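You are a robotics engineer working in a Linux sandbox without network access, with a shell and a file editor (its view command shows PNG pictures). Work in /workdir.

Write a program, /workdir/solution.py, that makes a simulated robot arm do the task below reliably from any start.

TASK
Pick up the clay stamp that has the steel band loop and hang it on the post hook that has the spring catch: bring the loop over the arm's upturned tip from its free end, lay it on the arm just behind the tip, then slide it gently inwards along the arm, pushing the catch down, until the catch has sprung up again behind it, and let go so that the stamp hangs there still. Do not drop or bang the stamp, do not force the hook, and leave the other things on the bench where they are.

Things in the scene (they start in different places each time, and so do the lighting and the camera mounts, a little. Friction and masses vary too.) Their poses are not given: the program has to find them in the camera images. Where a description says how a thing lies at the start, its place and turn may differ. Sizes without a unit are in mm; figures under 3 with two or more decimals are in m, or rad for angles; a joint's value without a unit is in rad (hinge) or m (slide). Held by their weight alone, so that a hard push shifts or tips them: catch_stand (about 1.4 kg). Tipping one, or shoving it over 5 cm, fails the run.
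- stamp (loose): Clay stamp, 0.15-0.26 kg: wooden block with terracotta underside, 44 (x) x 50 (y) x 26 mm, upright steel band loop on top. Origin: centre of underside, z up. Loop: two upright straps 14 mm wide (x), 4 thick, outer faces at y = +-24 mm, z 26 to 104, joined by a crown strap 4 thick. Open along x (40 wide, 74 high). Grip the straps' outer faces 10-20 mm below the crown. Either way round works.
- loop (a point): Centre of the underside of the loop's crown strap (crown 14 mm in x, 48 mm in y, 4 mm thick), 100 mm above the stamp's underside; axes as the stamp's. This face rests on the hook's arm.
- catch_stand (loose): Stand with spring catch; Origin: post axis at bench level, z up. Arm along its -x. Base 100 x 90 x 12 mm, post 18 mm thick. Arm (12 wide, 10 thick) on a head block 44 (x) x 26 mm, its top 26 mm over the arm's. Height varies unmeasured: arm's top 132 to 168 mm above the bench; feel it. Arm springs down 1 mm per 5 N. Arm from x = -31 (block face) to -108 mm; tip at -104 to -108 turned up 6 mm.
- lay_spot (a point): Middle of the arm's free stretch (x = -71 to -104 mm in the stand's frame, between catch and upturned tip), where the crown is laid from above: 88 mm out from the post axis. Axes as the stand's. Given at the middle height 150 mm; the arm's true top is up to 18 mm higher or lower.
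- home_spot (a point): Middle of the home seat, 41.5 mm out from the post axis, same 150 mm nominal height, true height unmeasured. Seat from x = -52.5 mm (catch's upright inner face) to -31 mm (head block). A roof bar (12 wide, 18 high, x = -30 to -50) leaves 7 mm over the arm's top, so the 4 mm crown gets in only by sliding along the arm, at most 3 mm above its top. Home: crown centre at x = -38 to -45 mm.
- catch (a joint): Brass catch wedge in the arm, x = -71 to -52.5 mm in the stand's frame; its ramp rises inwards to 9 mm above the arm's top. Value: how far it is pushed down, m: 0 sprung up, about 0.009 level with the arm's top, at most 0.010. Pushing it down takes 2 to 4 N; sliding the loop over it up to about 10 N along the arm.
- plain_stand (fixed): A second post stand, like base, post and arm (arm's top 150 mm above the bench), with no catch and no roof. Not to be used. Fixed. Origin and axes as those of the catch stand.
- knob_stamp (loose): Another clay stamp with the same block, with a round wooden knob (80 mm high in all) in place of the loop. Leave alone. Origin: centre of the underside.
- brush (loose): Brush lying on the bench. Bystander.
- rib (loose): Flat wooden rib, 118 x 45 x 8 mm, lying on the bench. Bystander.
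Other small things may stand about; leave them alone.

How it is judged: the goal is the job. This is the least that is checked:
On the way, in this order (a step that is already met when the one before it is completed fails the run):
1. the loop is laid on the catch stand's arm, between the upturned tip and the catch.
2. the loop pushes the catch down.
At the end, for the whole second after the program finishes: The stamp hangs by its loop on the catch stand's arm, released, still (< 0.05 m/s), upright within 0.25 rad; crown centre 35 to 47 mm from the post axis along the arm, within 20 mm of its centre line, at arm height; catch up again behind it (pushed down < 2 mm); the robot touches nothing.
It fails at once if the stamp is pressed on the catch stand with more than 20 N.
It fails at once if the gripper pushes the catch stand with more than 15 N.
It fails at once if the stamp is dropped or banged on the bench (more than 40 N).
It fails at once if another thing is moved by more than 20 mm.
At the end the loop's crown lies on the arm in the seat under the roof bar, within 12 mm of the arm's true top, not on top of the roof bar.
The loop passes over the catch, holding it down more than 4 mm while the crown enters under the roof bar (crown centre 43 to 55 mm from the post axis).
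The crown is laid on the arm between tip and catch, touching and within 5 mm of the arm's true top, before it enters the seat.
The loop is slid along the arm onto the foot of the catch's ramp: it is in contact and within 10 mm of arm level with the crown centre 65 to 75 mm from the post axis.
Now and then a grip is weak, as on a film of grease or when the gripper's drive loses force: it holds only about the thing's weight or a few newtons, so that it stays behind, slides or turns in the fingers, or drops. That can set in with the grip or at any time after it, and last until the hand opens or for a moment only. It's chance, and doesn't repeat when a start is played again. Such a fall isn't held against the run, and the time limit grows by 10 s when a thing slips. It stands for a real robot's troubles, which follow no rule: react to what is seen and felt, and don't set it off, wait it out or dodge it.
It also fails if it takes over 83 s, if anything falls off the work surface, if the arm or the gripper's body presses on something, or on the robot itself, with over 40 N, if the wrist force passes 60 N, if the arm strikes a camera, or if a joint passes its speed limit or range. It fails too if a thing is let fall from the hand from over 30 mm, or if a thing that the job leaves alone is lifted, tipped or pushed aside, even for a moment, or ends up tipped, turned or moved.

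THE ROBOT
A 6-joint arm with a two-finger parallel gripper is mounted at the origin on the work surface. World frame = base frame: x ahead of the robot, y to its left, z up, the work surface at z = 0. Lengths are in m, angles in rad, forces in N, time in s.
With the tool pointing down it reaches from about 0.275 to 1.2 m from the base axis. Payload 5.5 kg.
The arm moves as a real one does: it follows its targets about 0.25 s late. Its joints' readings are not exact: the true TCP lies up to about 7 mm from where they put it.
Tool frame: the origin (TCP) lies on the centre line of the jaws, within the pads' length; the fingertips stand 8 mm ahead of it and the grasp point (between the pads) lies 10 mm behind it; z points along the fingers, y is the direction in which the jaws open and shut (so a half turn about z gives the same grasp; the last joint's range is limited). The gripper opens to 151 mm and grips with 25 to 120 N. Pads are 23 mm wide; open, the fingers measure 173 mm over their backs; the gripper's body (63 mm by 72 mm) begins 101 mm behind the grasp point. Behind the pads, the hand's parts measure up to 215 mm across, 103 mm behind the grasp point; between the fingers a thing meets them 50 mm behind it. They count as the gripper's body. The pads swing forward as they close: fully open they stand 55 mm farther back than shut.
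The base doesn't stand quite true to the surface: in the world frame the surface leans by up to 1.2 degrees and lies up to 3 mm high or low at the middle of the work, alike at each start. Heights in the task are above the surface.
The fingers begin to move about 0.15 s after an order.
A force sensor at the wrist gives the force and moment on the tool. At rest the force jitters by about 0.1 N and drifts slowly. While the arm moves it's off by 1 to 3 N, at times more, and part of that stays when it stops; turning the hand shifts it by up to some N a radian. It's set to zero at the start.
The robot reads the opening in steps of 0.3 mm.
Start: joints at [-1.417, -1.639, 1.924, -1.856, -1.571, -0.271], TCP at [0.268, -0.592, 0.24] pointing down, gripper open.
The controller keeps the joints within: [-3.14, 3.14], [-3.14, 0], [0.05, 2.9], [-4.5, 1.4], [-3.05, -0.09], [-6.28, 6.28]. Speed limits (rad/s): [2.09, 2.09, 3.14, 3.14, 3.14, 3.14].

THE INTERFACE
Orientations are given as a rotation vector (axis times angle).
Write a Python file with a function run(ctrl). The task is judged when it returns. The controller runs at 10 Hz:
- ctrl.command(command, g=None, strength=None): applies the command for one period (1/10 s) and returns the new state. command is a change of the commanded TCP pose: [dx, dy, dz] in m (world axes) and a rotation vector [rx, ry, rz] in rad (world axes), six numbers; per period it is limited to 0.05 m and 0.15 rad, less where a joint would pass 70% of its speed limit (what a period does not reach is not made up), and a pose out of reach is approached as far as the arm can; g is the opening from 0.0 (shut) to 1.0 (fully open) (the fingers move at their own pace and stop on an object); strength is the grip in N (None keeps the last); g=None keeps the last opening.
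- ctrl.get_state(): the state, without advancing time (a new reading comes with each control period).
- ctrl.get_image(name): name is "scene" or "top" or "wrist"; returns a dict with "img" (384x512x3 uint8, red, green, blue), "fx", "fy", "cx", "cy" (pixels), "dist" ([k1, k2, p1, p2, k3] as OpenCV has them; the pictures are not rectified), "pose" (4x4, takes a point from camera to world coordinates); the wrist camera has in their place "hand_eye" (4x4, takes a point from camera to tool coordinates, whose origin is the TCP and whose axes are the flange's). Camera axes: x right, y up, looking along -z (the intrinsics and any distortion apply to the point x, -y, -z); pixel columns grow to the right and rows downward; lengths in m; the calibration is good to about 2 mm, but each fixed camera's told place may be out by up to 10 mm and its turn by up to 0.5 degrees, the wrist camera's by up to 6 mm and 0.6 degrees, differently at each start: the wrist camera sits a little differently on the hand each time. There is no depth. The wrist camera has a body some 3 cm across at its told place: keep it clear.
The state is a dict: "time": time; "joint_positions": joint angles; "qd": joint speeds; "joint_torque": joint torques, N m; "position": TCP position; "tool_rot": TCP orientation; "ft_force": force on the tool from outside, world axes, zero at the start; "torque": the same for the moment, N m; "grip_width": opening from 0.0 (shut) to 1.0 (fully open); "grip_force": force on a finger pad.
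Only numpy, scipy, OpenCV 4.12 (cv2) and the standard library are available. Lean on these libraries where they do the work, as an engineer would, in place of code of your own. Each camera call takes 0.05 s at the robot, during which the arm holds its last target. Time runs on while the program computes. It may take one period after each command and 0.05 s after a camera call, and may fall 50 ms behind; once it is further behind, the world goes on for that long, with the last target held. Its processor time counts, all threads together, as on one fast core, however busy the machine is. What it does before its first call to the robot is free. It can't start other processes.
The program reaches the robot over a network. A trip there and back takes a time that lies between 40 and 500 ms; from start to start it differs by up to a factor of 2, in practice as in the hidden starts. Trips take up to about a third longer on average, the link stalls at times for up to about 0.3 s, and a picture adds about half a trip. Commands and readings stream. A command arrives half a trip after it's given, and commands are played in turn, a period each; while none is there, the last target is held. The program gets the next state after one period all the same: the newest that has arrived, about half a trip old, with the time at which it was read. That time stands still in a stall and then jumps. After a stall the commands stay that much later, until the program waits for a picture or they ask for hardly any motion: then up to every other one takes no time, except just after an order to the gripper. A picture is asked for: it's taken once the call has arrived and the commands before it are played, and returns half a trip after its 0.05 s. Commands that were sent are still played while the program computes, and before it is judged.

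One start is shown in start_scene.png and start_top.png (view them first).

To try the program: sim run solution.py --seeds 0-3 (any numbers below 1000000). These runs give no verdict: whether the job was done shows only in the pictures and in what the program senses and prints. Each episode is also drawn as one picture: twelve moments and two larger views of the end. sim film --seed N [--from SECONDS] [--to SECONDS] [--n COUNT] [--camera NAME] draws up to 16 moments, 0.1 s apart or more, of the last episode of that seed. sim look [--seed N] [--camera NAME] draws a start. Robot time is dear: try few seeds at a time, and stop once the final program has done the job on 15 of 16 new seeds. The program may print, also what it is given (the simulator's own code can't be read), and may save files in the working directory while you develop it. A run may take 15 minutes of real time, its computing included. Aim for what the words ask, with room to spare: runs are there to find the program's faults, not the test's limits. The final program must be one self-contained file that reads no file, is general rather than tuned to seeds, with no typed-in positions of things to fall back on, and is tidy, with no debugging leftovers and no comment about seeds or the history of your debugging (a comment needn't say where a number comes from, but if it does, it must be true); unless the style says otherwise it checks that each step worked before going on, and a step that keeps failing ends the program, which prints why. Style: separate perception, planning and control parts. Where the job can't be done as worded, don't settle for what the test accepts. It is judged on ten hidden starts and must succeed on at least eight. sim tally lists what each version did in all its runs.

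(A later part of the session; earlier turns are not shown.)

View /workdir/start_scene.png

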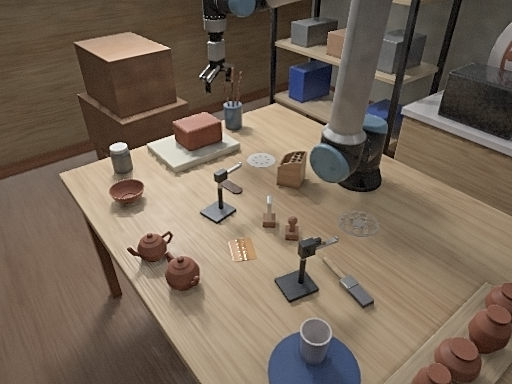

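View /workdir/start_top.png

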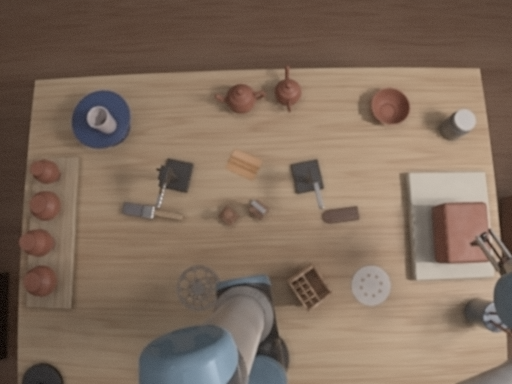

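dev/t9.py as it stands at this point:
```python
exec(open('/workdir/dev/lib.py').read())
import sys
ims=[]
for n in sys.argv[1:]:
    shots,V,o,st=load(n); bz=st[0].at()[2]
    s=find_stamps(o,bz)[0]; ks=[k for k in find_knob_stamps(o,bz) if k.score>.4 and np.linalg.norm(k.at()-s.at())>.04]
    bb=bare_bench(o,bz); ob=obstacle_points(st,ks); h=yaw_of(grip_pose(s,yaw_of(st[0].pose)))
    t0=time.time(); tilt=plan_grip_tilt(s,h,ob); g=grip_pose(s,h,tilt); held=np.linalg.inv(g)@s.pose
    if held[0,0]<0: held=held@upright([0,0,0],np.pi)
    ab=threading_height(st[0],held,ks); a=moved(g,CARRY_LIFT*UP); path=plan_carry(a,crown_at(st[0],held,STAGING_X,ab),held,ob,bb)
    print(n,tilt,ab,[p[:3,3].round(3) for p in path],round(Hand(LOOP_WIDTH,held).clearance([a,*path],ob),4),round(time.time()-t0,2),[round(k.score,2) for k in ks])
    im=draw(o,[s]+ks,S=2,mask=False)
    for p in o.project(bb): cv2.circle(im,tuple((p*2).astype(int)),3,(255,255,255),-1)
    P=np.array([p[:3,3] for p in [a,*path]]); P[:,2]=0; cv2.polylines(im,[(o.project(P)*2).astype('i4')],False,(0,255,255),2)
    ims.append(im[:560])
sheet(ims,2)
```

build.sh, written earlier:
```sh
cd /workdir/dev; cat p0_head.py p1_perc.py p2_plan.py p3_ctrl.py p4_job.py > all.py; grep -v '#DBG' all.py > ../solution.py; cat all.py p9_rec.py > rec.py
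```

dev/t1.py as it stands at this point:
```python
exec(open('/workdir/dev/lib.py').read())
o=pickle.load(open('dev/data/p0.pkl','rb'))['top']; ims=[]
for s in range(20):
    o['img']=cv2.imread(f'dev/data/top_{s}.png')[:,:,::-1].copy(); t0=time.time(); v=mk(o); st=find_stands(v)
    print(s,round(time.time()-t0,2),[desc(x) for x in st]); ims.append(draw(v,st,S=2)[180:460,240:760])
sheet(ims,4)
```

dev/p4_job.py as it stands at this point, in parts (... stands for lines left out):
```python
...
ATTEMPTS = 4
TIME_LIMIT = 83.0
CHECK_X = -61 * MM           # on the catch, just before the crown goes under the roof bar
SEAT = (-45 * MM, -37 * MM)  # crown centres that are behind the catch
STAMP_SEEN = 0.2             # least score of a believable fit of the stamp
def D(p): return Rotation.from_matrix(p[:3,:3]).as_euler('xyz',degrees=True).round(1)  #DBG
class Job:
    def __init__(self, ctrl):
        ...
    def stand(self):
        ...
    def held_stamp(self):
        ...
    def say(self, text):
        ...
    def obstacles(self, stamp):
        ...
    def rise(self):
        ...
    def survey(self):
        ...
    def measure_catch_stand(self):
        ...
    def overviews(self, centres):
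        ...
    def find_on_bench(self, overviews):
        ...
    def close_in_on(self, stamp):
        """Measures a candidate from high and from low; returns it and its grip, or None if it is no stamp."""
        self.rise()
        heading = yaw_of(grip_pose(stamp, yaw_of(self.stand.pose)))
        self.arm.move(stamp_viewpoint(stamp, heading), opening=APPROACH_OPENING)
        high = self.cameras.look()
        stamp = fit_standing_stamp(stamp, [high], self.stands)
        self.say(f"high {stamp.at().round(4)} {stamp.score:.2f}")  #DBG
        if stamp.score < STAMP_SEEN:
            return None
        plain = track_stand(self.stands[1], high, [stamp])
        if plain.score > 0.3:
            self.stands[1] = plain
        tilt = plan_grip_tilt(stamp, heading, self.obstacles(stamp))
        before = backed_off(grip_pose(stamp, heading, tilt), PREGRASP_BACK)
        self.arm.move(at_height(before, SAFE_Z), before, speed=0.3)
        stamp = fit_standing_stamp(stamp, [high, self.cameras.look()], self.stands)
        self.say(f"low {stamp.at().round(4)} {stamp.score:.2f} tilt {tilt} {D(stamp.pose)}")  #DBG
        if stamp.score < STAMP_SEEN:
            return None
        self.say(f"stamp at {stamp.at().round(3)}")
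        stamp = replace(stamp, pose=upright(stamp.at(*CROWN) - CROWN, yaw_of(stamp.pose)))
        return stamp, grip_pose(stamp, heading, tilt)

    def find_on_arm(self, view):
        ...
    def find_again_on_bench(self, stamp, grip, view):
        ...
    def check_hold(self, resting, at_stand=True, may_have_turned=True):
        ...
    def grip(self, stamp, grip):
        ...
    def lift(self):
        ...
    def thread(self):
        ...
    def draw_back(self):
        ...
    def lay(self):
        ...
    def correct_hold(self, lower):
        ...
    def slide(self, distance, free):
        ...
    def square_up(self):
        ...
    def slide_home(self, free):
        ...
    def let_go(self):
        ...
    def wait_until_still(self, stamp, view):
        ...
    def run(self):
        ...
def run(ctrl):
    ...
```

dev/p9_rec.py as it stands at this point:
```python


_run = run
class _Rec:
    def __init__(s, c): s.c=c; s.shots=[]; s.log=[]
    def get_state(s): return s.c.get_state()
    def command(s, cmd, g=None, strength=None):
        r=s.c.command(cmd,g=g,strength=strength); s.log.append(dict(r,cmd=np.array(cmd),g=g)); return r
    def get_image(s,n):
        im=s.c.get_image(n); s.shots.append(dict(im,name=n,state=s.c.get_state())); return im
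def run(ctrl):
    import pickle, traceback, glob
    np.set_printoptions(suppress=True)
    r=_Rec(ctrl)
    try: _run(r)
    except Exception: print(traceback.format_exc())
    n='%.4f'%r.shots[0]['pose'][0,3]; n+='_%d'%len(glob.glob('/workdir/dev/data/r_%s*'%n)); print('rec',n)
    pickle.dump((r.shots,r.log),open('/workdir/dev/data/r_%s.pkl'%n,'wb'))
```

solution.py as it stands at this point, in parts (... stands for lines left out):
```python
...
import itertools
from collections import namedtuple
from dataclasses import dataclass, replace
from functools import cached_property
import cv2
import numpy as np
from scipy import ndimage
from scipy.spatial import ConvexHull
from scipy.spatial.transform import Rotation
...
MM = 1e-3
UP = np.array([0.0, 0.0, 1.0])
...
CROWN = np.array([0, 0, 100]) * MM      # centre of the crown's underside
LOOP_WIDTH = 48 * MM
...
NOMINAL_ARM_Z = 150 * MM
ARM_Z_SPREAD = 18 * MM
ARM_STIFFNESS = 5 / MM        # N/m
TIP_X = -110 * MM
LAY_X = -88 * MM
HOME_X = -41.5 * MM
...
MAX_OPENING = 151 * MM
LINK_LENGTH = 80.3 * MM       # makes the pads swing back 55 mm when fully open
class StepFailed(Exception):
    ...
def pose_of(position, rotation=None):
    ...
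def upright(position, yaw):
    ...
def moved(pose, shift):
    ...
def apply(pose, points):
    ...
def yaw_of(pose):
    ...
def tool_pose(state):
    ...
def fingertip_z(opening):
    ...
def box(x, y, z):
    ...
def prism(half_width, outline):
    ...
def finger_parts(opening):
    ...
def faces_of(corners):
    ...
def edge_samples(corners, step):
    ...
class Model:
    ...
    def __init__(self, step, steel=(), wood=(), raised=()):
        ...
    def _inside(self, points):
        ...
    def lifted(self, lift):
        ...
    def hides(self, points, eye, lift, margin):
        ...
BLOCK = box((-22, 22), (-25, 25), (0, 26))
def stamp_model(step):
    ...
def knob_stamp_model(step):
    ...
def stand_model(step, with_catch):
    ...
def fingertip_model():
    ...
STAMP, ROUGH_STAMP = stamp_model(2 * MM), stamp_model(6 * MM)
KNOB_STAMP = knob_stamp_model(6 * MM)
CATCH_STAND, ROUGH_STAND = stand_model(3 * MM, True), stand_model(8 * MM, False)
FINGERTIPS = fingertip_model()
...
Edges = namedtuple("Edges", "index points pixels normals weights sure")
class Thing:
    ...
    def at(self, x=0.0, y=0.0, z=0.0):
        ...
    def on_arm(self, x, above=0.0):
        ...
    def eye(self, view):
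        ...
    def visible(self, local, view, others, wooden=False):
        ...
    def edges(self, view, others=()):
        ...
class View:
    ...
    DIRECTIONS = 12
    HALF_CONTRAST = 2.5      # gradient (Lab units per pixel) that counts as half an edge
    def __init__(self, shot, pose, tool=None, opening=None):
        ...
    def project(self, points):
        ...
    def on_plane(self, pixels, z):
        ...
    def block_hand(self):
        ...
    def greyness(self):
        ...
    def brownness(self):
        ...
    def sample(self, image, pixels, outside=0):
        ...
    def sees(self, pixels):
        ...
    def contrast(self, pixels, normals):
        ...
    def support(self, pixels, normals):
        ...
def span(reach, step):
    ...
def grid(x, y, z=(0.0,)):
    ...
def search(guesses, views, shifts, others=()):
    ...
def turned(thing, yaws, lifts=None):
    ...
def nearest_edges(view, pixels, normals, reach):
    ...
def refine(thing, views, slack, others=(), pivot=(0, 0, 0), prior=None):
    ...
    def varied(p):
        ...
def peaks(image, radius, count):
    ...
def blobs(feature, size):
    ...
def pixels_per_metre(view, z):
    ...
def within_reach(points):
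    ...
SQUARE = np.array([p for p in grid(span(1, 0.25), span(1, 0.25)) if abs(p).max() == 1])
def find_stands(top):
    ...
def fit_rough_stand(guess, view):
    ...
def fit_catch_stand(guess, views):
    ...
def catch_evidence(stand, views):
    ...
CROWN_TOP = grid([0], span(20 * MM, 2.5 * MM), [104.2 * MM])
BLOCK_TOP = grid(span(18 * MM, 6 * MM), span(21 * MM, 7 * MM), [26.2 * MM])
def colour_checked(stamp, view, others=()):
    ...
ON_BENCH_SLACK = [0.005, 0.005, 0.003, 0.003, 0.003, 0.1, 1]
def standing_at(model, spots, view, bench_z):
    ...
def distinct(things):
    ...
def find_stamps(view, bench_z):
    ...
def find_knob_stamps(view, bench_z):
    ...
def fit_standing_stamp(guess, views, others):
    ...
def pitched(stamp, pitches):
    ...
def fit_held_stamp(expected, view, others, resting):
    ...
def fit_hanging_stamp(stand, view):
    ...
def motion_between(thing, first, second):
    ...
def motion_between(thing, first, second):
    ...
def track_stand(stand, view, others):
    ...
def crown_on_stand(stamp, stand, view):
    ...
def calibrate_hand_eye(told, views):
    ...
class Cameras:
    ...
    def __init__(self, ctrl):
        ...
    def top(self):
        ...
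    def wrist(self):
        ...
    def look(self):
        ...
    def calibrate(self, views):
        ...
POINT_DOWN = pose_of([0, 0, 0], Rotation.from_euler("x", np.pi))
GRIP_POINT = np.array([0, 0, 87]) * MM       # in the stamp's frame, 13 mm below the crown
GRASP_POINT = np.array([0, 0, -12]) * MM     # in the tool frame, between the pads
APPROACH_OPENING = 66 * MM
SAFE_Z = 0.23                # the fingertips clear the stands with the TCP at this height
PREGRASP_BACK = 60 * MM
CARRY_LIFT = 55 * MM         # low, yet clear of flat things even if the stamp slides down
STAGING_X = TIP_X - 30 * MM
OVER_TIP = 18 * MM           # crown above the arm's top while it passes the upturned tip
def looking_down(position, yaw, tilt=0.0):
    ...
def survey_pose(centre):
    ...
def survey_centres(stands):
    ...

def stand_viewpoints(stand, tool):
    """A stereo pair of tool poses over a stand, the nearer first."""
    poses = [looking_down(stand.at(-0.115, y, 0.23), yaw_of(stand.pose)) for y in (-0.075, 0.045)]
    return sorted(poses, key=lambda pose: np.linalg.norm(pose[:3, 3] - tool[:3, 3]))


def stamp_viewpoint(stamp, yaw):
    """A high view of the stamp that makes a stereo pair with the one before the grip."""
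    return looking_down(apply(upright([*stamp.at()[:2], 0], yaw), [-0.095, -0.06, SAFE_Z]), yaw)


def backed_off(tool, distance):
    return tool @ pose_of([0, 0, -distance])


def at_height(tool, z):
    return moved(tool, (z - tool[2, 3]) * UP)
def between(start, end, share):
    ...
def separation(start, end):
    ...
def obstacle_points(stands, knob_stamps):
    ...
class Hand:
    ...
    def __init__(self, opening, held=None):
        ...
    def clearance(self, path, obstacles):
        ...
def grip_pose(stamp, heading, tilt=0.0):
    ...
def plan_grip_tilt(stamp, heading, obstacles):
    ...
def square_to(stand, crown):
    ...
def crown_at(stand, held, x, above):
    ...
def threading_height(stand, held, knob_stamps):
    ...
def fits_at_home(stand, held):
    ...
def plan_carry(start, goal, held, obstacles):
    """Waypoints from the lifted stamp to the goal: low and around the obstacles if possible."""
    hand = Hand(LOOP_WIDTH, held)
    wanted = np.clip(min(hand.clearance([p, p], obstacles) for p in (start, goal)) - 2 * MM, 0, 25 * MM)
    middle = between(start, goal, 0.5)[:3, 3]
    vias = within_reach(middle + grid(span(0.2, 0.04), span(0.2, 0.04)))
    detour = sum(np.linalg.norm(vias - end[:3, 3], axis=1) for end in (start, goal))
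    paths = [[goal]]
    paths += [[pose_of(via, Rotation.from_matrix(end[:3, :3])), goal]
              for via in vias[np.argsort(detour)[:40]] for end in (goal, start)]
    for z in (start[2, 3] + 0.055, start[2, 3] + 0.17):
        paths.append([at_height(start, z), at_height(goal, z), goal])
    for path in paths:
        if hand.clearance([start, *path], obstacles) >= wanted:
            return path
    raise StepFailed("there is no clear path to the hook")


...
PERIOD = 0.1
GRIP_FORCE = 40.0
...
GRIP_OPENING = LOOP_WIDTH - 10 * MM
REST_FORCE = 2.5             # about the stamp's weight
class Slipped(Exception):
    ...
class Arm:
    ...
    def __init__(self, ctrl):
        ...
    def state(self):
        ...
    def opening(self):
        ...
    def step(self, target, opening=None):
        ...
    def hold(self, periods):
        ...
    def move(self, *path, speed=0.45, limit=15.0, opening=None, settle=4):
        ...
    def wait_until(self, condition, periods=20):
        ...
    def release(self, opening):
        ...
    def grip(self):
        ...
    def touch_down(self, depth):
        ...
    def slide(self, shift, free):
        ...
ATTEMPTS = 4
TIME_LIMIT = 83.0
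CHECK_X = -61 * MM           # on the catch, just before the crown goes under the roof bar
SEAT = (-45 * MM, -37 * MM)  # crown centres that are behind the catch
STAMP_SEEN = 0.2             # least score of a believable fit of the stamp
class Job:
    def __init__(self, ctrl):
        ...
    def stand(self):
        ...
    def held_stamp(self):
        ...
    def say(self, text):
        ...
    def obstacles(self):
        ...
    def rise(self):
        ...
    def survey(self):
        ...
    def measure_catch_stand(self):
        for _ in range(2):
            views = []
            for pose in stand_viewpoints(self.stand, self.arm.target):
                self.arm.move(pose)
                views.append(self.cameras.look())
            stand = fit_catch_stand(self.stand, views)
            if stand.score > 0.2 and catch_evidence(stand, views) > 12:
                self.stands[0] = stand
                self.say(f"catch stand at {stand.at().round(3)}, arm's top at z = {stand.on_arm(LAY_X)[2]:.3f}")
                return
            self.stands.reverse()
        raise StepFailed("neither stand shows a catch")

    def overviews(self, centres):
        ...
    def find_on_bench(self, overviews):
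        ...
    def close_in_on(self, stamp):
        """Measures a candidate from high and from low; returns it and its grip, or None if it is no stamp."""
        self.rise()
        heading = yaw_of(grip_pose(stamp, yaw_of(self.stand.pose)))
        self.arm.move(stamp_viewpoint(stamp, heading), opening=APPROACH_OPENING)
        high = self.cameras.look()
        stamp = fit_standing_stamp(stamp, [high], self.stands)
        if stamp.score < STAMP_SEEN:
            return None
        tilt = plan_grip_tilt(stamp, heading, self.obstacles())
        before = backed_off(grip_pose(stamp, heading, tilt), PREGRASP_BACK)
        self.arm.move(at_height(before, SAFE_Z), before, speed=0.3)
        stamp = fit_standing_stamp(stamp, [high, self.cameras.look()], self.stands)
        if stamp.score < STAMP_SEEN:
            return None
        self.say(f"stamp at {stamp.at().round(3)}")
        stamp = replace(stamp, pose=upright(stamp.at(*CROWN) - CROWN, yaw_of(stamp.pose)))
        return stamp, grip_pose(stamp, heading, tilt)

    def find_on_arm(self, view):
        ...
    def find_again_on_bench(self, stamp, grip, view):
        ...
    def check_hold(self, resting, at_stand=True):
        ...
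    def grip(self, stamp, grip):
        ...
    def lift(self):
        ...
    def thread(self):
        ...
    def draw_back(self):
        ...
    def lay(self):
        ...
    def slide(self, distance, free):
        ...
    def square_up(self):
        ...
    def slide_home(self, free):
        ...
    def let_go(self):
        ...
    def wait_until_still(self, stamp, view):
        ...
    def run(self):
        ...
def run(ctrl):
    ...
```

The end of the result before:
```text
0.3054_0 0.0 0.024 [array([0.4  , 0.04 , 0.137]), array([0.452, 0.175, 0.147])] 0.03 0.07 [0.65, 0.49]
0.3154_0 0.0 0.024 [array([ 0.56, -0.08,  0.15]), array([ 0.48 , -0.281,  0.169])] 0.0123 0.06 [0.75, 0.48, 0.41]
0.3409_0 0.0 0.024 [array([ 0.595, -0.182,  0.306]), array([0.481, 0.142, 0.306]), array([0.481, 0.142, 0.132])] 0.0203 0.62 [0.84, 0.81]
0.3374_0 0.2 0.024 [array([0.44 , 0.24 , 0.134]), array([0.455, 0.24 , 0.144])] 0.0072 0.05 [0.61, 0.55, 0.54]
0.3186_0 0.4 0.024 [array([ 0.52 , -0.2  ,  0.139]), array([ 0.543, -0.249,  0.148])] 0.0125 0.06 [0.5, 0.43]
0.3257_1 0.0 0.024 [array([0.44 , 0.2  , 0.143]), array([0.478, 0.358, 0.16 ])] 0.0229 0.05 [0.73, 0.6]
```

```bash
cd /workdir; python3 - <<'E'
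exec(open('/workdir/dev/ed.py').read())
cut('p2_plan','    paths = [[goal]]',None,'''    turning = [pose_of(via, Rotation.from_matrix(end[:3, :3]))
               for via in vias[np.argsort(length)[:40]] for end in (goal, start)]
    over_knob, over_all = start[2, 3] + 0.05, start[2, 3] + 0.18
    options = [([goal], 18 * MM), *(([via, goal], 18 * MM) for via in turning),
               *(([at_height(start, over_knob), at_height(via, over_knob), at_height(goal, over_knob), goal], 12 * MM)
                 for via in turning),
               *(([via, goal], 8 * MM) for via in turning),
               ([at_height(start, over_all), at_height(goal, over_all), goal], 0.0)]
    for path, wanted in options:
        if hand.clearance([start, *path], obstacles) >= min(wanted, max(at_ends - 2 * MM, 2 * MM)):
            return path
    raise StepFailed("there is no clear path to the hook")


''')
E
python3 dev/t9.py 0.3409_0; sh dev/build.sh; sim run dev/rec.py --seeds 6,13,15,16 2>&1 | tail -100
```

```text
0.3409_0 0.0 0.024 [array([ 0.595, -0.182,  0.176]), array([0.48 , 0.   , 0.176]), array([0.481, 0.142, 0.176]), array([0.481, 0.142, 0.132])] 0.0166 0.61 [0.84, 0.81]
seed 6: ran (45.18 s, 2.51 s of it while the program computed)
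  peaks (forces smoothed over 0.04 s; joint_speed as a share of its limit): {'wrist_N': 9.92, 'joint_speed': 0.35}
  printed:
      3.7 s  stands [(array([0.629, 0.126, 0.   ]), 0.53, 32), (array([ 0.652, -0.31 , -0.   ]), 0.41, 1)]
      7.2 s   0.50 36 [-0.5  0.4 -5. ]
      7.2 s  catch stand at [ 0.631  0.128 -0.004], arm's top at z = 0.133
      7.5 s  stamp 0.55 knobs [(array([0.815, 0.066]), 0.82), (array([0.45, 0.07]), 0.81)]
      9.8 s  high [ 0.5972 -0.1825 -0.004 ] 0.42
     12.8 s  low [ 0.5968 -0.183   0.0043] 0.47 tilt 0.0 [  0.1   0.5 110.4]
     12.8 s  stamp at [ 0.597 -0.183  0.004]
     17.5 s  held [  0.1   0.5 -24.5] [-0.1 -0.3 -0.1] s 0.61 shift 0.5 crown [ -15.3 -304.4] stand [544.2 136.5 132.9] 0.50 grip 42.0
     17.9 s  path [array([ 0.597, -0.182,  0.185]), array([0.48 , 0.   , 0.185]), array([0.48 , 0.143, 0.185]), array([0.48 , 0.143, 0.133])] above 0.024
     24.0 s  held [  0.    0.5 -24.9] [-0.1 -0.2 -0. ] s 0.67 shift 0.4 crown [-164.5   -1.2] stand [545.3 135.3 132.9] 0.41 grip 42.0
     31.4 s  crown laid on the arm, +4.9 mm from the height seen
     31.9 s  held [ -2.2   0.6 -19.9] [-0.  -1.   0.1] s 0.60 shift 0.0 crown [-89.5  -0.1] stand [544.7 135.4 132.8] 0.53 grip 42.3
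     35.9 s  held [ -2.4   0.6 -20. ] [ 0.  -1.2  0.1] s 0.58 shift 0.2 crown [-61.1  -0.1] stand [544.5 135.5 132.8] 0.57 grip 42.2
     39.0 s  held [ -2.3   0.5 -19.9] [ 0.  -1.   0.1] s 0.52 shift 0.1 crown [-41.6  -0.1] stand [544.6 135.6 132.7] 0.57 grip 42.0
     39.0 s  squaring
     42.0 s  hanging -40.9 0.1 0.63 [ 0.4 -1.1 -0.3]
    1.2 1.2 1.5 1.3 1.5 1.3 1.3  43.8 s  the stamp hangs behind the catch, 40.9 mm from the post axis, still
    rec 0.3409_1
seed 13: ran (45.6 s, 2.19 s of it while the program computed)
  peaks (forces smoothed over 0.04 s; joint_speed as a share of its limit): {'wrist_N': 6.12, 'joint_speed': 0.43}
  printed:
      3.9 s  stands [(array([ 0.53 , -0.174,  0.   ]), 0.59, 52), (array([0.569, 0.283, 0.   ]), 0.41, 5)]
      7.5 s   0.51 41 [-1.2 -0.1 -9.5]
      7.5 s  catch stand at [ 0.528 -0.174  0.001], arm's top at z = 0.169
      7.8 s  stamp 0.36 knobs [(array([ 0.438, -0.032]), 0.82), (array([ 0.491, -0.316]), 0.46)]
     10.2 s  high [0.4533 0.1569 0.0008] 0.45
     13.1 s  low [0.4534 0.1568 0.0008] 0.49 tilt 0.0 [  0.1  -0.3 174.3]
     13.1 s  stamp at [0.453 0.157 0.001]
     17.9 s  held [ -0.    0.3 -25.4] [-0.1  0.7 -0. ] s 0.77 shift 0.4 crown [-124.4  311.7] stand [ 441.1 -156.3  169.4] 0.51 grip 41.4
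     18.0 s  path [array([ 0.36, -0.04,  0.15]), array([ 0.378, -0.145,  0.168])] above 0.024
     22.2 s  held [ -0.1   0.4 -25.7] [-0.1  0.6  0. ] s 0.75 shift 0.3 crown [-162.9   -3.1] stand [ 441.4 -155.7  169.4] 0.43 grip 41.4
     30.6 s  crown laid on the arm, +2.3 mm from the height seen
     31.1 s  held [ -1.1   0.6 -23.3] [-0.1  0.3  0.1] s 0.69 shift 0.0 crown [-88.8  -0.2] stand [ 441.2 -155.2  169.4] 0.52 grip 41.7
     35.0 s  held [ -1.1   0.4 -23.3] [-0.2  0.3  0.1] s 0.71 shift 0.0 crown [-61.1  -0.2] stand [ 441.2 -155.1  169.3] 0.61 grip 41.7
     38.0 s  held [ -1.    0.1 -23.3] [-0.1  0.3  0.1] s 0.59 shift 0.1 crown [-41.5   0.2] stand [ 441.2 -154.9  169.3] 0.54 grip 41.4
     40.5 s  hanging -41.6 0.0 0.62 [-0.1 -4.5  0.3]
    1.9 2.2 2.6 1.8 2.1 2.1 2.3 1.8 1.7 1.4 1.5 1.0 1.1 0.9 1.2 1.1  44.2 s  the stamp hangs behind the catch, 41.6 mm from the post axis, still
    rec 0.3400_0
seed 15: ran (59.18 s, 2.22 s of it while the program computed)
  peaks (forces smoothed over 0.04 s; joint_speed as a share of its limit): {'wrist_N': 7.9, 'joint_speed': 0.43}
  printed:
      4.3 s  stands [(array([0.605, 0.339, 0.   ]), 0.49, 34), (array([ 0.601, -0.174,  0.   ]), 0.38, 7)]
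      8.7 s   0.47 41 [ -0.8   0.6 -18.3]
      8.7 s  catch stand at [ 0.608  0.341 -0.005], arm's top at z = 0.162
      8.9 s  stamp 0.50 knobs [(array([0.49 , 0.077]), 0.84), (array([ 0.441, -0.321]), 0.71), (array([0.413, 0.025]), 0.48)]
     11.9 s  high [ 0.4249  0.0256 -0.0045] 0.50
     14.8 s  low [0.4248 0.0258 0.0038] 0.47 tilt 0.0 [ 0.2  0.2 74.1]
     14.8 s  stamp at [0.425 0.026 0.004]
     18.8 s  the stamp has left the fingers; letting go to grip anew
     27.1 s  held [  0.1   0.1 -22.9] [-0.  -0.5 -0.1] s 0.62 shift 2.1 crown [ -75.6 -362.4] stand [526.6 370.5 161.5] 0.47 grip 42.1
     27.1 s  path [array([0.4  , 0.12 , 0.149]), array([0.466, 0.391, 0.163])] above 0.024
     32.6 s  held [  0.1   0.3 -23. ] [-0.1 -0.3 -0.3] s 0.68 shift 0.0 crown [-163.9   -0.5] stand [527.4 369.5 161.6] 0.39 grip 42.0
     41.7 s  crown laid on the arm, +2.9 mm from the height seen
     42.2 s  held [ -1.2   0.3 -20. ] [-0.  -0.6 -0.4] s 0.63 shift 0.0 crown [-88.7   1. ] stand [526.9 369.  161.6] 0.44 grip 42.3
     46.2 s  held [ -1.1   0.4 -20.1] [-0.  -0.6 -0.4] s 0.55 shift 0.1 crown [-61.    0.7] stand [527.  369.3 161.5] 0.47 grip 42.3
     49.4 s  held [ -1.4   0.2 -20. ] [-0.  -0.6 -0.6] s 0.46 shift 0.2 crown [-41.6   0.7] stand [526.9 369.5 161.5] 0.46 grip 42.1
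     52.0 s  hanging -40.8 1.2 0.56 [ 0.1 -3.2  0. ]
    1.3 1.4 1.2 1.1 1.6 1.6 1.5 1.9 2.0 1.8 1.1 1.2 1.2 1.3 1.5 1.3 1.0  57.8 s  the stamp hangs behind the catch, 40.8 mm from the post axis, still
    rec 0.3153_0
seed 16: ran (45.58 s, 2.52 s of it while the program computed)
  peaks (forces smoothed over 0.04 s; joint_speed as a share of its limit): {'wrist_N': 4.88, 'joint_speed': 0.5}
  printed:
      3.4 s  stands [(array([ 0.554, -0.33 ,  0.   ]), 0.43, 54), (array([ 0.549,  0.163, -0.   ]), 0.38, 5)]
      6.9 s   0.46 51 [-1.1  0.3 -5.9]
      6.9 s  catch stand at [ 0.553 -0.332  0.001], arm's top at z = 0.163
      7.2 s  stamp 0.35 knobs [(array([ 0.496, -0.146]), 0.8), (array([ 0.433, -0.305]), 0.53), (array([ 0.451, -0.027]), 0.45), (array([ 0.38 , -0.271]), 0.41)]
     10.3 s  high [ 0.4537 -0.0219  0.0013] 0.55
     13.1 s  low [ 0.4546 -0.0222  0.0002] 0.51 tilt 0.0 [ 0.4  0.7 85.1]
     13.1 s  stamp at [ 0.455 -0.022  0.   ]
     17.8 s  held [  0.    0.2 -25.3] [ 0.  -0.8  0.1] s 0.69 shift 0.3 crown [-130.2  295.3] stand [ 466.8 -319.7  163. ] 0.46 grip 41.3
     18.1 s  path [array([ 0.455, -0.021,  0.181]), array([ 0.44 , -0.12 ,  0.181]), array([ 0.403, -0.313,  0.181]), array([ 0.403, -0.313,  0.165])] above 0.027
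     24.2 s  held [ -0.    0.1 -25.8] [ 0.1 -1.1  0.2] s 0.61 shift 0.5 crown [-165.8   -3.3] stand [ 467.3 -318.8  163. ] 0.40 grip 41.3
     32.5 s  crown laid on the arm, +1.5 mm from the height seen
     33.0 s  held [ -0.7   0.5 -24.3] [ 0.  -0.7  0.1] s 0.69 shift 0.1 crown [-88.2  -0.2] stand [ 467.  -318.5  163. ] 0.51 grip 41.5
     36.8 s  held [ -0.6   0.3 -24.3] [ 0.  -0.8 -0.1] s 0.72 shift 0.0 crown [-60.8  -0. ] stand [ 466.7 -318.6  163.1] 0.58 grip 41.5
     39.9 s  held [ -0.9   0.2 -24.3] [ 0.1 -1.2  0.1] s 0.60 shift 0.2 crown [-41.5   0.2] stand [ 466.5 -318.5  163.1] 0.50 grip 41.3
     42.5 s  hanging -41.8 -0.2 0.65 [ 0.5 -0.8 -0.1]
    1.7 1.1 1.0 1.3 1.2 1.0 1.3 0.9  44.2 s  the stamp hangs behind the catch, 41.8 mm from the post axis, still
    rec 0.3136_0
seed 6 drawn, picture: /workdir/pics/film_20_6.png
seed 13 drawn, picture: /workdir/pics/film_20_13.png
seed 15 drawn, picture: /workdir/pics/film_20_15.png
seed 16 drawn, picture: /workdir/pics/film_20_16.png
4 run
```

```bash
cd /workdir; cat > dev/t10.py <<'E'
exec(open('/workdir/dev/lib.py').read())
for n,th,tl,zt in (('0.3257_1',10.6,13.4,-.0010),('0.3374_0',9.8,12.7,-.0039),('0.3186_0',9.5,12.3,-.0004),('0.3054_0',10.2,13.1,-.0017),('0.3409_1',9.7,12.7,-.0009),('0.3400_0',10.1,13,-.0018),('0.3153_0',11.8,14.7,-.0012),('0.3136_0',10.2,13,-.0018)):
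    shots,V,o,st=load(n); s=find_stamps(o,zt)[0]; H,L=V(th),V(tl)
    r=[]
    for v in (o,H,L):
        a=fit_standing_stamp(s,[v],st); a=replace(a,pose=moved(a.pose,(zt-a.at()[2])*UP)); a=refine(a,[v],[.01,.01,1e-5,.015,.015,.1,1],st,CROWN); r.append(a)
    z1=[refine(a,[v],[.01,.01,.02,.015,.015,.1,1],st,CROWN).at()[2]-zt for a,v in zip(r[1:],(H,L))]
    d=lambda a:((a.at(*CROWN)-r[2].at(*CROWN))@L.tool[:3,:3]*1e3).round(1)[:2]
    sd=fit_rough_stand(st[0],o); sd=refine(replace(st[0],pose=moved(st[0].pose,[*(sd.at()-st[0].at())[:2],0])),[o],[.01,.01,1e-5,1e-4,1e-4,.1,1e-5])
    print(n,'err',round((fit_standing_stamp(r[1],[H,L],st).at()[2]-zt)*1e3,1),'high-low',d(r[1]),'over-low',d(r[0]),'mono',np.round(np.array(z1)*1e3,1),'yaw',D(L.tool)[2],'stand over-close',((sd.at(0,0,.1)-st[0].at(0,0,.1))@o.tool[:3,:3]*1e3).round(1))
E
python3 dev/t10.py
```

```text
0.3257_1 err 3.2 high-low [0.9 0.1] over-low [-2.3  2.4] mono [9.1 4.7] yaw -86.4 stand over-close [-0.4 -2.4 -0. ]
0.3374_0 err -1.5 high-low [-0.3  0.3] over-low [-0.9  0.7] mono [6.7 5.8] yaw 32.8 stand over-close [-0.3  2.5  0. ]
0.3186_0 err -1.2 high-low [-0.3  0.2] over-low [ 1.6 -1.4] mono [9.3 6.6] yaw -11.1 stand over-close [ 1.4 -0.5  0.1]
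0.3054_0 err 1.0 high-low [0.4 0.4] over-low [-0.1 -1.1] mono [5.  3.9] yaw 0.1 stand over-close [-1.3 -0.7 -0.1]
0.3409_1 err 5.2 high-low [ 1.8 -0.1] over-low [0.4 0.5] mono [6.8 7.3] yaw -69.2 stand over-close [-0.9 -0.3 -0.1]
0.3400_0 err 2.7 high-low [ 0.9 -1. ] over-low [ 2.2 -1.6] mono [8.  6.1] yaw -5.5 stand over-close [2.3 0.  0.2]
0.3153_0 err 5.0 high-low [2.1 0.5] over-low [2.3 5.1] mono [0.6 2.9] yaw -105.6 stand over-close [-1.4 -1.1 -0.1]
0.3136_0 err 1.9 high-low [0.6 0.3] over-low [1.8 2. ] mono [3.8 6. ] yaw -95.0 stand over-close [-0.5 -0.5 -0.1]
```

```bash
cd /workdir; python3 - <<'E'
exec(open('/workdir/dev/ed.py').read())
cut('p2_plan','def stamp_viewpoint','def backed_off','''def stamp_viewpoints(stamp, yaw, tool):
    """A level stereo pair of tool poses: beside the stamp on the nearer side, then over it."""
    frame = upright([*stamp.at()[:2], SAFE_Z], yaw)
    sides = within_reach(apply(frame, [[-0.015, -0.11, 0], [-0.015, 0.11, 0]]))
    side = sides[np.linalg.norm(sides - tool[:3, 3], axis=1).argmin()]
    return looking_down(side, yaw), looking_down(apply(frame, [-0.015, 0, 0]), yaw)


''')
cut('p4_job','        self.arm.move(stamp_viewpoint(','        plain = track','''        views = []
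        for pose in stamp_viewpoints(stamp, heading, self.arm.target):
            self.arm.move(pose, opening=APPROACH_OPENING)
            views.append(self.cameras.look())
        stamp = fit_standing_stamp(fit_standing_stamp(stamp, views[1:], self.stands), views, self.stands)
        self.say(f"high {stamp.at().round(4)} {stamp.score:.2f}")  #DBG
        if stamp.score < STAMP_SEEN:
            return None
''')
sub('p4_job',("track_stand(self.stands[1], high, [stamp])","track_stand(self.stands[1], views[1], [stamp])"),("[high, self.cameras.look()]","[self.cameras.look()]"),
("Measures a candidate from high and from low;","Measures a candidate in stereo, then from close by;"))
sub('p9_rec',("        r=s.c.command(cmd,g=g,strength=strength);","""        g=s.inject(cmd,g)
        r=s.c.command(cmd,g=g,strength=strength);"""),("    def get_image(s,n):","""    def inject(s,cmd,g):
        if s.when is None: return g
        import sys
        f=sys._getframe(); names=[]
        while f: names.append(f.f_code.co_name); f=f.f_back
        if s.when[0] in names and s.n<=s.when[1]: s.n+=1
        elif s.n>s.when[1]: s.n+=1
        if s.n==s.when[1]+1: print('INJECT',s.c.get_state()['time'],s.c.get_state()['position']); return 0.36
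        if s.n==s.when[1]+4: s.when=None; return GRIP_OPENING/MAX_OPENING
        return g
    def get_image(s,n):
        if not s.shots:
            import json
            im=s.c.get_image(n); s.shots.append(dict(im,name=n,state=s.c.get_state())); s.n=0
            s.when=json.load(open('/workdir/dev/inject.json')).get('%.4f'%im['pose'][0,3]); return im"""))
E
echo '{"0.3400":["thread",14],"0.3136":["thread",52],"0.3054":["lay",22],"0.3154":["slide_home",44]}' > dev/inject.json
sh dev/build.sh; sim run dev/rec.py --seeds 13,16,4,5 2>&1 | tail -150
```

```text
seed 13: ran (50.43 s, 2.9 s of it while the program computed)
  peaks (forces smoothed over 0.04 s; joint_speed as a share of its limit): {'wrist_N': 6.31, 'joint_speed': 0.6}
  printed:
      3.9 s  stands [(array([ 0.53 , -0.174,  0.   ]), 0.6, 54), (array([0.569, 0.283, 0.   ]), 0.41, 4)]
      7.5 s   0.52 41 [-1.2 -0.1 -9.6]
      7.5 s  catch stand at [ 0.528 -0.174  0.   ], arm's top at z = 0.169
      7.7 s  stamp 0.36 knobs [(array([ 0.438, -0.032]), 0.84), (array([ 0.491, -0.316]), 0.45)]
     11.5 s  high [0.4539 0.1564 0.002 ] 0.48
     13.5 s  low [0.4537 0.1572 0.0021] 0.56 tilt 0.0 [  0.1  -0.5 174. ]
     13.5 s  stamp at [0.454 0.157 0.002]
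     18.4 s  held [ -0.1   0.5 -25.3] [-0.1  0.7  0.2] s 0.75 shift 0.3 crown [-125.1  311.5] stand [ 441.2 -156.2  169. ] 0.52 grip 41.5
     18.4 s  path [array([ 0.36, -0.04,  0.15]), array([ 0.379, -0.145,  0.168])] above 0.024
    INJECT 19.8417 [0.40281583 0.04784106 0.14237908]
     20.6 s  the stamp has left the fingers; letting go to grip anew
     25.8 s  stamp 0.25 knobs [(array([ 0.438, -0.032]), 0.84), (array([ 0.491, -0.316]), 0.45), (array([ 0.438, -0.033]), 0.88), (array([ 0.481, -0.315]), 0.63), (array([ 0.448, -0.279]), 0.59), (array([ 0.36 , -0.082]), 0.51)]
     29.5 s  high [ 0.3684 -0.1063  0.0121] 0.04
     33.5 s  stamp 0.28 knobs [(array([ 0.438, -0.032]), 0.84), (array([ 0.491, -0.316]), 0.45), (array([ 0.438, -0.033]), 0.88), (array([ 0.481, -0.315]), 0.63), (array([ 0.448, -0.279]), 0.59), (array([ 0.36 , -0.082]), 0.51), (array([ 0.437, -0.034]), 0.89), (array([ 0.366, -0.063]), 0.65), (array([ 0.45 , -0.279]), 0.56), (array([ 0.486, -0.319]), 0.48)]
     37.1 s  high [ 0.3693 -0.1053  0.0131] 0.05
     39.6 s  stamp 0.18 knobs [(array([ 0.438, -0.032]), 0.84), (array([ 0.491, -0.316]), 0.45), (array([ 0.438, -0.033]), 0.88), (array([ 0.481, -0.315]), 0.63), (array([ 0.448, -0.279]), 0.59), (array([ 0.36 , -0.082]), 0.51), (array([ 0.437, -0.034]), 0.89), (array([ 0.366, -0.063]), 0.65), (array([ 0.45 , -0.279]), 0.56), (array([ 0.486, -0.319]), 0.48), (array([ 0.456, -0.268]), 0.53), (array([0.339, 0.727]), 0.4)]
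     45.2 s  high [0.3002 0.7312 0.0076] 0.01
    stopped: no upright loop stamp was found on the bench
    rec 0.3400_1
seed 16: ran (60.91 s, 4.36 s of it while the program computed)
  peaks (forces smoothed over 0.04 s; joint_speed as a share of its limit): {'wrist_N': 6.38, 'joint_speed': 0.48}
  printed:
      3.6 s  stands [(array([ 0.553, -0.331,  0.   ]), 0.41, 54), (array([ 0.55 ,  0.162, -0.   ]), 0.36, 4)]
      7.2 s   0.48 50 [-1.1  0.4 -6. ]
      7.2 s  catch stand at [ 0.553 -0.332  0.   ], arm's top at z = 0.164
      7.5 s  stamp 0.36 knobs [(array([ 0.497, -0.147]), 0.81), (array([ 0.433, -0.306]), 0.52), (array([ 0.451, -0.028]), 0.46), (array([ 0.392, -0.278]), 0.42)]
     12.2 s  high [ 0.4545 -0.022   0.0037] 0.53
     14.3 s  low [ 0.4556 -0.0227  0.0038] 0.58 tilt 0.0 [ 0.2  0.2 85.4]
     14.3 s  stamp at [ 0.456 -0.023  0.004]
     19.0 s  held [  0.    0.2 -24.8] [-0.1 -0.3 -0.2] s 0.72 shift 0.2 crown [-130.3  294.7] stand [ 466.8 -319.5  163.5] 0.48 grip 41.3
     19.3 s  path [array([0.48, 0.04, 0.15]), array([ 0.403, -0.313,  0.165])] above 0.026
    INJECT 24.4583 [ 0.40826414 -0.28939247  0.16364321]
     25.4 s  score 0.00
     25.4 s  the stamp is not seen between the fingers; letting go to grip anew
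     27.8 s  hanging -38.8 13.0 0.05 [  1.6 -12.3   0.2]
     30.2 s  stamp 0.33 knobs [(array([ 0.497, -0.147]), 0.81), (array([ 0.433, -0.306]), 0.52), (array([ 0.392, -0.278]), 0.42), (array([ 0.496, -0.147]), 0.83), (array([ 0.399, -0.385]), 0.68), (array([ 0.433, -0.307]), 0.64), (array([ 0.381, -0.27 ]), 0.56)]
     33.8 s  high [ 0.4192 -0.4254  0.0142] 0.04
     34.0 s  stamp 0.21 knobs [(array([ 0.497, -0.147]), 0.81), (array([ 0.433, -0.306]), 0.52), (array([ 0.392, -0.278]), 0.42), (array([ 0.496, -0.147]), 0.83), (array([ 0.399, -0.385]), 0.68), (array([ 0.433, -0.307]), 0.64), (array([ 0.381, -0.27 ]), 0.56), (array([ 0.496, -0.147]), 0.83), (array([ 0.399, -0.385]), 0.68), (array([ 0.433, -0.307]), 0.64), (array([ 0.381, -0.27 ]), 0.56)]
     37.4 s  high [ 0.2674 -0.6483 -0.0023] 0.11
     42.8 s  stamp 0.40 knobs [(array([ 0.497, -0.147]), 0.81), (array([ 0.433, -0.306]), 0.52), (array([ 0.392, -0.278]), 0.42), (array([ 0.496, -0.147]), 0.83), (array([ 0.399, -0.385]), 0.68), (array([ 0.433, -0.307]), 0.64), (array([ 0.381, -0.27 ]), 0.56), (array([ 0.496, -0.147]), 0.83), (array([ 0.399, -0.385]), 0.68), (array([ 0.433, -0.307]), 0.64), (array([ 0.381, -0.27 ]), 0.56), (array([ 0.497, -0.148]), 0.77), (array([ 0.43 , -0.304]), 0.59), (array([ 0.404, -0.411]), 0.57), (array([ 0.381, -0.27 ]), 0.5)]
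     46.6 s  high [ 0.4015 -0.4021  0.0172] 0.05
     52.1 s  stamp 0.26 knobs [(array([ 0.497, -0.147]), 0.81), (array([ 0.433, -0.306]), 0.52), (array([ 0.392, -0.278]), 0.42), (array([ 0.496, -0.147]), 0.83), (array([ 0.399, -0.385]), 0.68), (array([ 0.433, -0.307]), 0.64), (array([ 0.381, -0.27 ]), 0.56), (array([ 0.496, -0.147]), 0.83), (array([ 0.399, -0.385]), 0.68), (array([ 0.433, -0.307]), 0.64), (array([ 0.381, -0.27 ]), 0.56), (array([ 0.497, -0.148]), 0.77), (array([ 0.43 , -0.304]), 0.59), (array([ 0.404, -0.411]), 0.57), (array([ 0.381, -0.27 ]), 0.5), (array([ 0.496, -0.148]), 0.83), (array([ 0.396, -0.386]), 0.63), (array([ 0.381, -0.273]), 0.57), (array([ 0.434, -0.311]), 0.55)]
     56.0 s  high [ 0.4133 -0.4317 -0.0133] 0.05
     56.1 s  stamp 0.23 knobs [(array([ 0.497, -0.147]), 0.81), (array([ 0.433, -0.306]), 0.52), (array([ 0.392, -0.278]), 0.42), (array([ 0.496, -0.147]), 0.83), (array([ 0.399, -0.385]), 0.68), (array([ 0.433, -0.307]), 0.64), (array([ 0.381, -0.27 ]), 0.56), (array([ 0.496, -0.147]), 0.83), (array([ 0.399, -0.385]), 0.68), (array([ 0.433, -0.307]), 0.64), (array([ 0.381, -0.27 ]), 0.56), (array([ 0.497, -0.148]), 0.77), (array([ 0.43 , -0.304]), 0.59), (array([ 0.404, -0.411]), 0.57), (array([ 0.381, -0.27 ]), 0.5), (array([ 0.496, -0.148]), 0.83), (array([ 0.396, -0.386]), 0.63), (array([ 0.381, -0.273]), 0.57), (array([ 0.434, -0.311]), 0.55), (array([ 0.496, -0.148]), 0.83), (array([ 0.396, -0.386]), 0.63), (array([ 0.381, -0.273]), 0.57), (array([ 0.434, -0.311]), 0.55)]
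     59.6 s  high [ 0.2678 -0.6414 -0.003 ] 0.17
    stopped: no upright loop stamp was found on the bench
    rec 0.3136_1
seed 4: ran (68.83 s, 3.52 s of it while the program computed)
  peaks (forces smoothed over 0.04 s; joint_speed as a share of its limit): {'wrist_N': 7.0, 'joint_speed': 0.33}
  printed:
      3.6 s  stands [(array([0.594, 0.128, 0.   ]), 0.6, 35), (array([ 0.579, -0.344,  0.   ]), 0.47, 11)]
      7.6 s   0.49 36 [ -0.6   0.3 -16.8]
      7.6 s  catch stand at [ 0.597  0.13  -0.003], arm's top at z = 0.148
      7.8 s  stamp 0.40 knobs [(array([0.495, 0.084]), 0.72), (array([ 0.411, -0.302]), 0.48)]
     11.3 s  high [ 0.4854 -0.0043  0.0008] 0.55
     13.4 s  low [ 0.4854 -0.0044  0.0008] 0.62 tilt 0.0 [-0.2  0.5  0. ]
     13.4 s  stamp at [ 0.485 -0.004  0.001]
     18.3 s  held [  0.    0.3 -24.6] [-0.   0.8 -0. ] s 0.72 shift 0.4 crown [ -69.7 -163.2] stand [513.4 156.7 147.9] 0.49 grip 41.8
     18.3 s  path [array([0.4  , 0.04 , 0.139]), array([0.453, 0.175, 0.148])] above 0.024
     22.0 s  held [  0.1   0.3 -24.4] [-0.   0.7  0. ] s 0.64 shift 0.1 crown [-163.1   -1.3] stand [514.5 155.7 147.9] 0.41 grip 41.8
    INJECT 26.2583 [0.51465679 0.15587672 0.14035358]
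     27.6 s  crown laid on the arm, +14.2 mm from the height seen
     28.0 s  held [ -0.7   0.4 -10.3] [0.1 0.5 0.2] s 0.52 shift 5.3 crown [-87.6   0. ] stand [513.7 155.9 147.8] 0.52 grip 44.4
     28.0 s  the stamp does not sit well enough in the fingers to pass the catch; letting go to grip anew
     30.6 s  hanging -87.7 0.0 0.51 [-0.1 -0.   0.6]
     34.5 s  held [  0.3   0.3 -25. ] [-0.   0.   0.1] s 0.47 shift 0.3 crown [-88.   -0.1] stand [513.8 155.9 147.8] 0.50 grip 26.6
     38.1 s  crown laid on the arm, +0.2 mm from the height seen
     38.6 s  held [  0.1   0.4 -24.8] [-0.  -0.1  0.1] s 0.49 shift 0.1 crown [-88.1  -0.1] stand [513.8 155.9 147.8] 0.50 grip 26.5
     42.5 s  held [ -9.   -0.1 -24.6] [  0.1 -14.4  -0.2] s 0.43 shift 9.1 crown [-70.3   0.5] stand [513.8 155.9 147.8] 0.50 grip 25.8
     44.5 s  squaring
     46.0 s  the crown stayed behind at the catch; letting go to grip anew
     48.4 s  hanging -86.2 -0.1 0.52 [0.  2.  0.4]
     52.1 s  held [  2.5   0.1 -25. ] [-0.  -0.6 -0. ] s 0.50 shift 2.5 crown [-84.8  -0.2] stand [513.8 155.9 147.8] 0.50 grip 43.6
     55.7 s  crown laid on the arm, +0.4 mm from the height seen
     56.1 s  held [  2.4   0.2 -24.7] [ 0.  -0.6 -0.1] s 0.49 shift 0.0 crown [-88.   -0.1] stand [513.7 155.9 147.8] 0.49 grip 43.6
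     59.9 s  held [  2.2  -0.2 -24.7] [ 0.1 -0.7  0.1] s 0.57 shift 0.1 crown [-61.5   0.4] stand [513.8 155.8 147.8] 0.53 grip 43.6
     63.1 s  held [  2.3  -0.1 -24.7] [ 0.1 -0.6  0. ] s 0.55 shift 0.1 crown [-41.2   0.3] stand [513.7 155.9 147.8] 0.51 grip 43.3
     65.6 s  hanging -41.0 -0.3 0.55 [ 0.2 -3.4  0.5]
    1.4 1.4 1.5 1.3 1.3 1.1 1.5  67.5 s  the stamp hangs behind the catch, 41.0 mm from the post axis, still
    rec 0.3054_1
seed 5: ran (52.0 s, 2.38 s of it while the program computed)
  peaks (forces smoothed over 0.04 s; joint_speed as a share of its limit): {'wrist_N': 8.47, 'joint_speed': 0.35}
  printed:
      3.8 s  stands [(array([ 0.63 , -0.304,  0.   ]), 0.53, 58), (array([ 0.668,  0.189, -0.   ]), 0.5, -6)]
      7.3 s   0.54 47 [-0.9  0.2 -8.7]
      7.3 s  catch stand at [ 0.629 -0.306  0.001], arm's top at z = 0.169
      7.6 s  stamp 0.45 knobs [(array([ 0.499, -0.063]), 0.75), (array([ 0.256, -0.159]), 0.48), (array([ 0.491, -0.323]), 0.41)]
     11.4 s  high [0.5609 0.011  0.0019] 0.52
     13.5 s  low [0.5617 0.0107 0.002 ] 0.63 tilt 0.0 [  0.3   0.2 139.6]
     13.5 s  stamp at [0.562 0.011 0.002]
     18.2 s  held [  0.    0.7 -24.5] [-0.1  0.1  0. ] s 0.73 shift 0.5 crown [-112.5  299.3] stand [ 543.2 -290.2  169.4] 0.54 grip 41.7
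     18.2 s  path [array([ 0.56 , -0.08 ,  0.151]), array([ 0.48 , -0.28 ,  0.169])] above 0.024
     22.0 s  held [  0.    0.4 -24.6] [-0.1  0.  -0.1] s 0.61 shift 0.1 crown [-161.9   -1.9] stand [ 543.2 -290.1  169.4] 0.47 grip 41.6
     29.7 s  crown laid on the arm, +3.4 mm from the height seen
     30.0 s  held [ -1.5   0.8 -21.2] [-0.  -0.3 -0. ] s 0.67 shift 0.2 crown [-89.4  -0.9] stand [ 543.4 -289.2  169.4] 0.53 grip 42.0
     33.9 s  held [ -1.5   0.8 -21.2] [-0.1 -0.1 -0. ] s 0.61 shift 0.0 crown [-60.9  -0.9] stand [ 543.1 -289.4  169.4] 0.59 grip 41.9
    INJECT 34.8083 [ 0.57534757 -0.29466664  0.14817848]
     37.0 s  held [ -6.    0.1 -21.2] [ 0.   3.  -0.1] s 0.47 shift 4.5 crown [-46.1   0. ] stand [ 543.1 -289.4  169.3] 0.53 grip 42.4
     38.5 s  held [ -6.2  -0.  -21.2] [ 0.   3.  -0.1] s 0.41 shift 0.2 crown [-41.5   0.2] stand [ 543.  -289.4  169.3] 0.53 grip 42.4
     38.5 s  squaring
     41.8 s  hanging -40.3 -0.1 0.61 [ 0.4 -6.7  0.2]
    2.6 4.1 2.0 2.3 3.6 4.2 2.1 2.0 2.6 2.3 1.8 1.4 3.0 3.1 2.1 2.7 1.9 3.6 2.1 1.4 2.5 3.5 3.0 3.3 3.5 1.4 4.1 2.1 2.4 2.4 4.5 1.6 1.9 2.9 1.9 1.1 1.3 1.2 1.1 1.2 1.2 1.1  50.6 s  the stamp hangs behind the catch, 40.3 mm from the post axis, still
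    rec 0.3154_1
seed 4 drawn, picture: /workdir/pics/film_24_4.png
seed 5 drawn, picture: /workdir/pics/film_24_5.png
seed 13 drawn, picture: /workdir/pics/film_24_13.png
seed 16 drawn, picture: /workdir/pics/film_24_16.png
4 run
```

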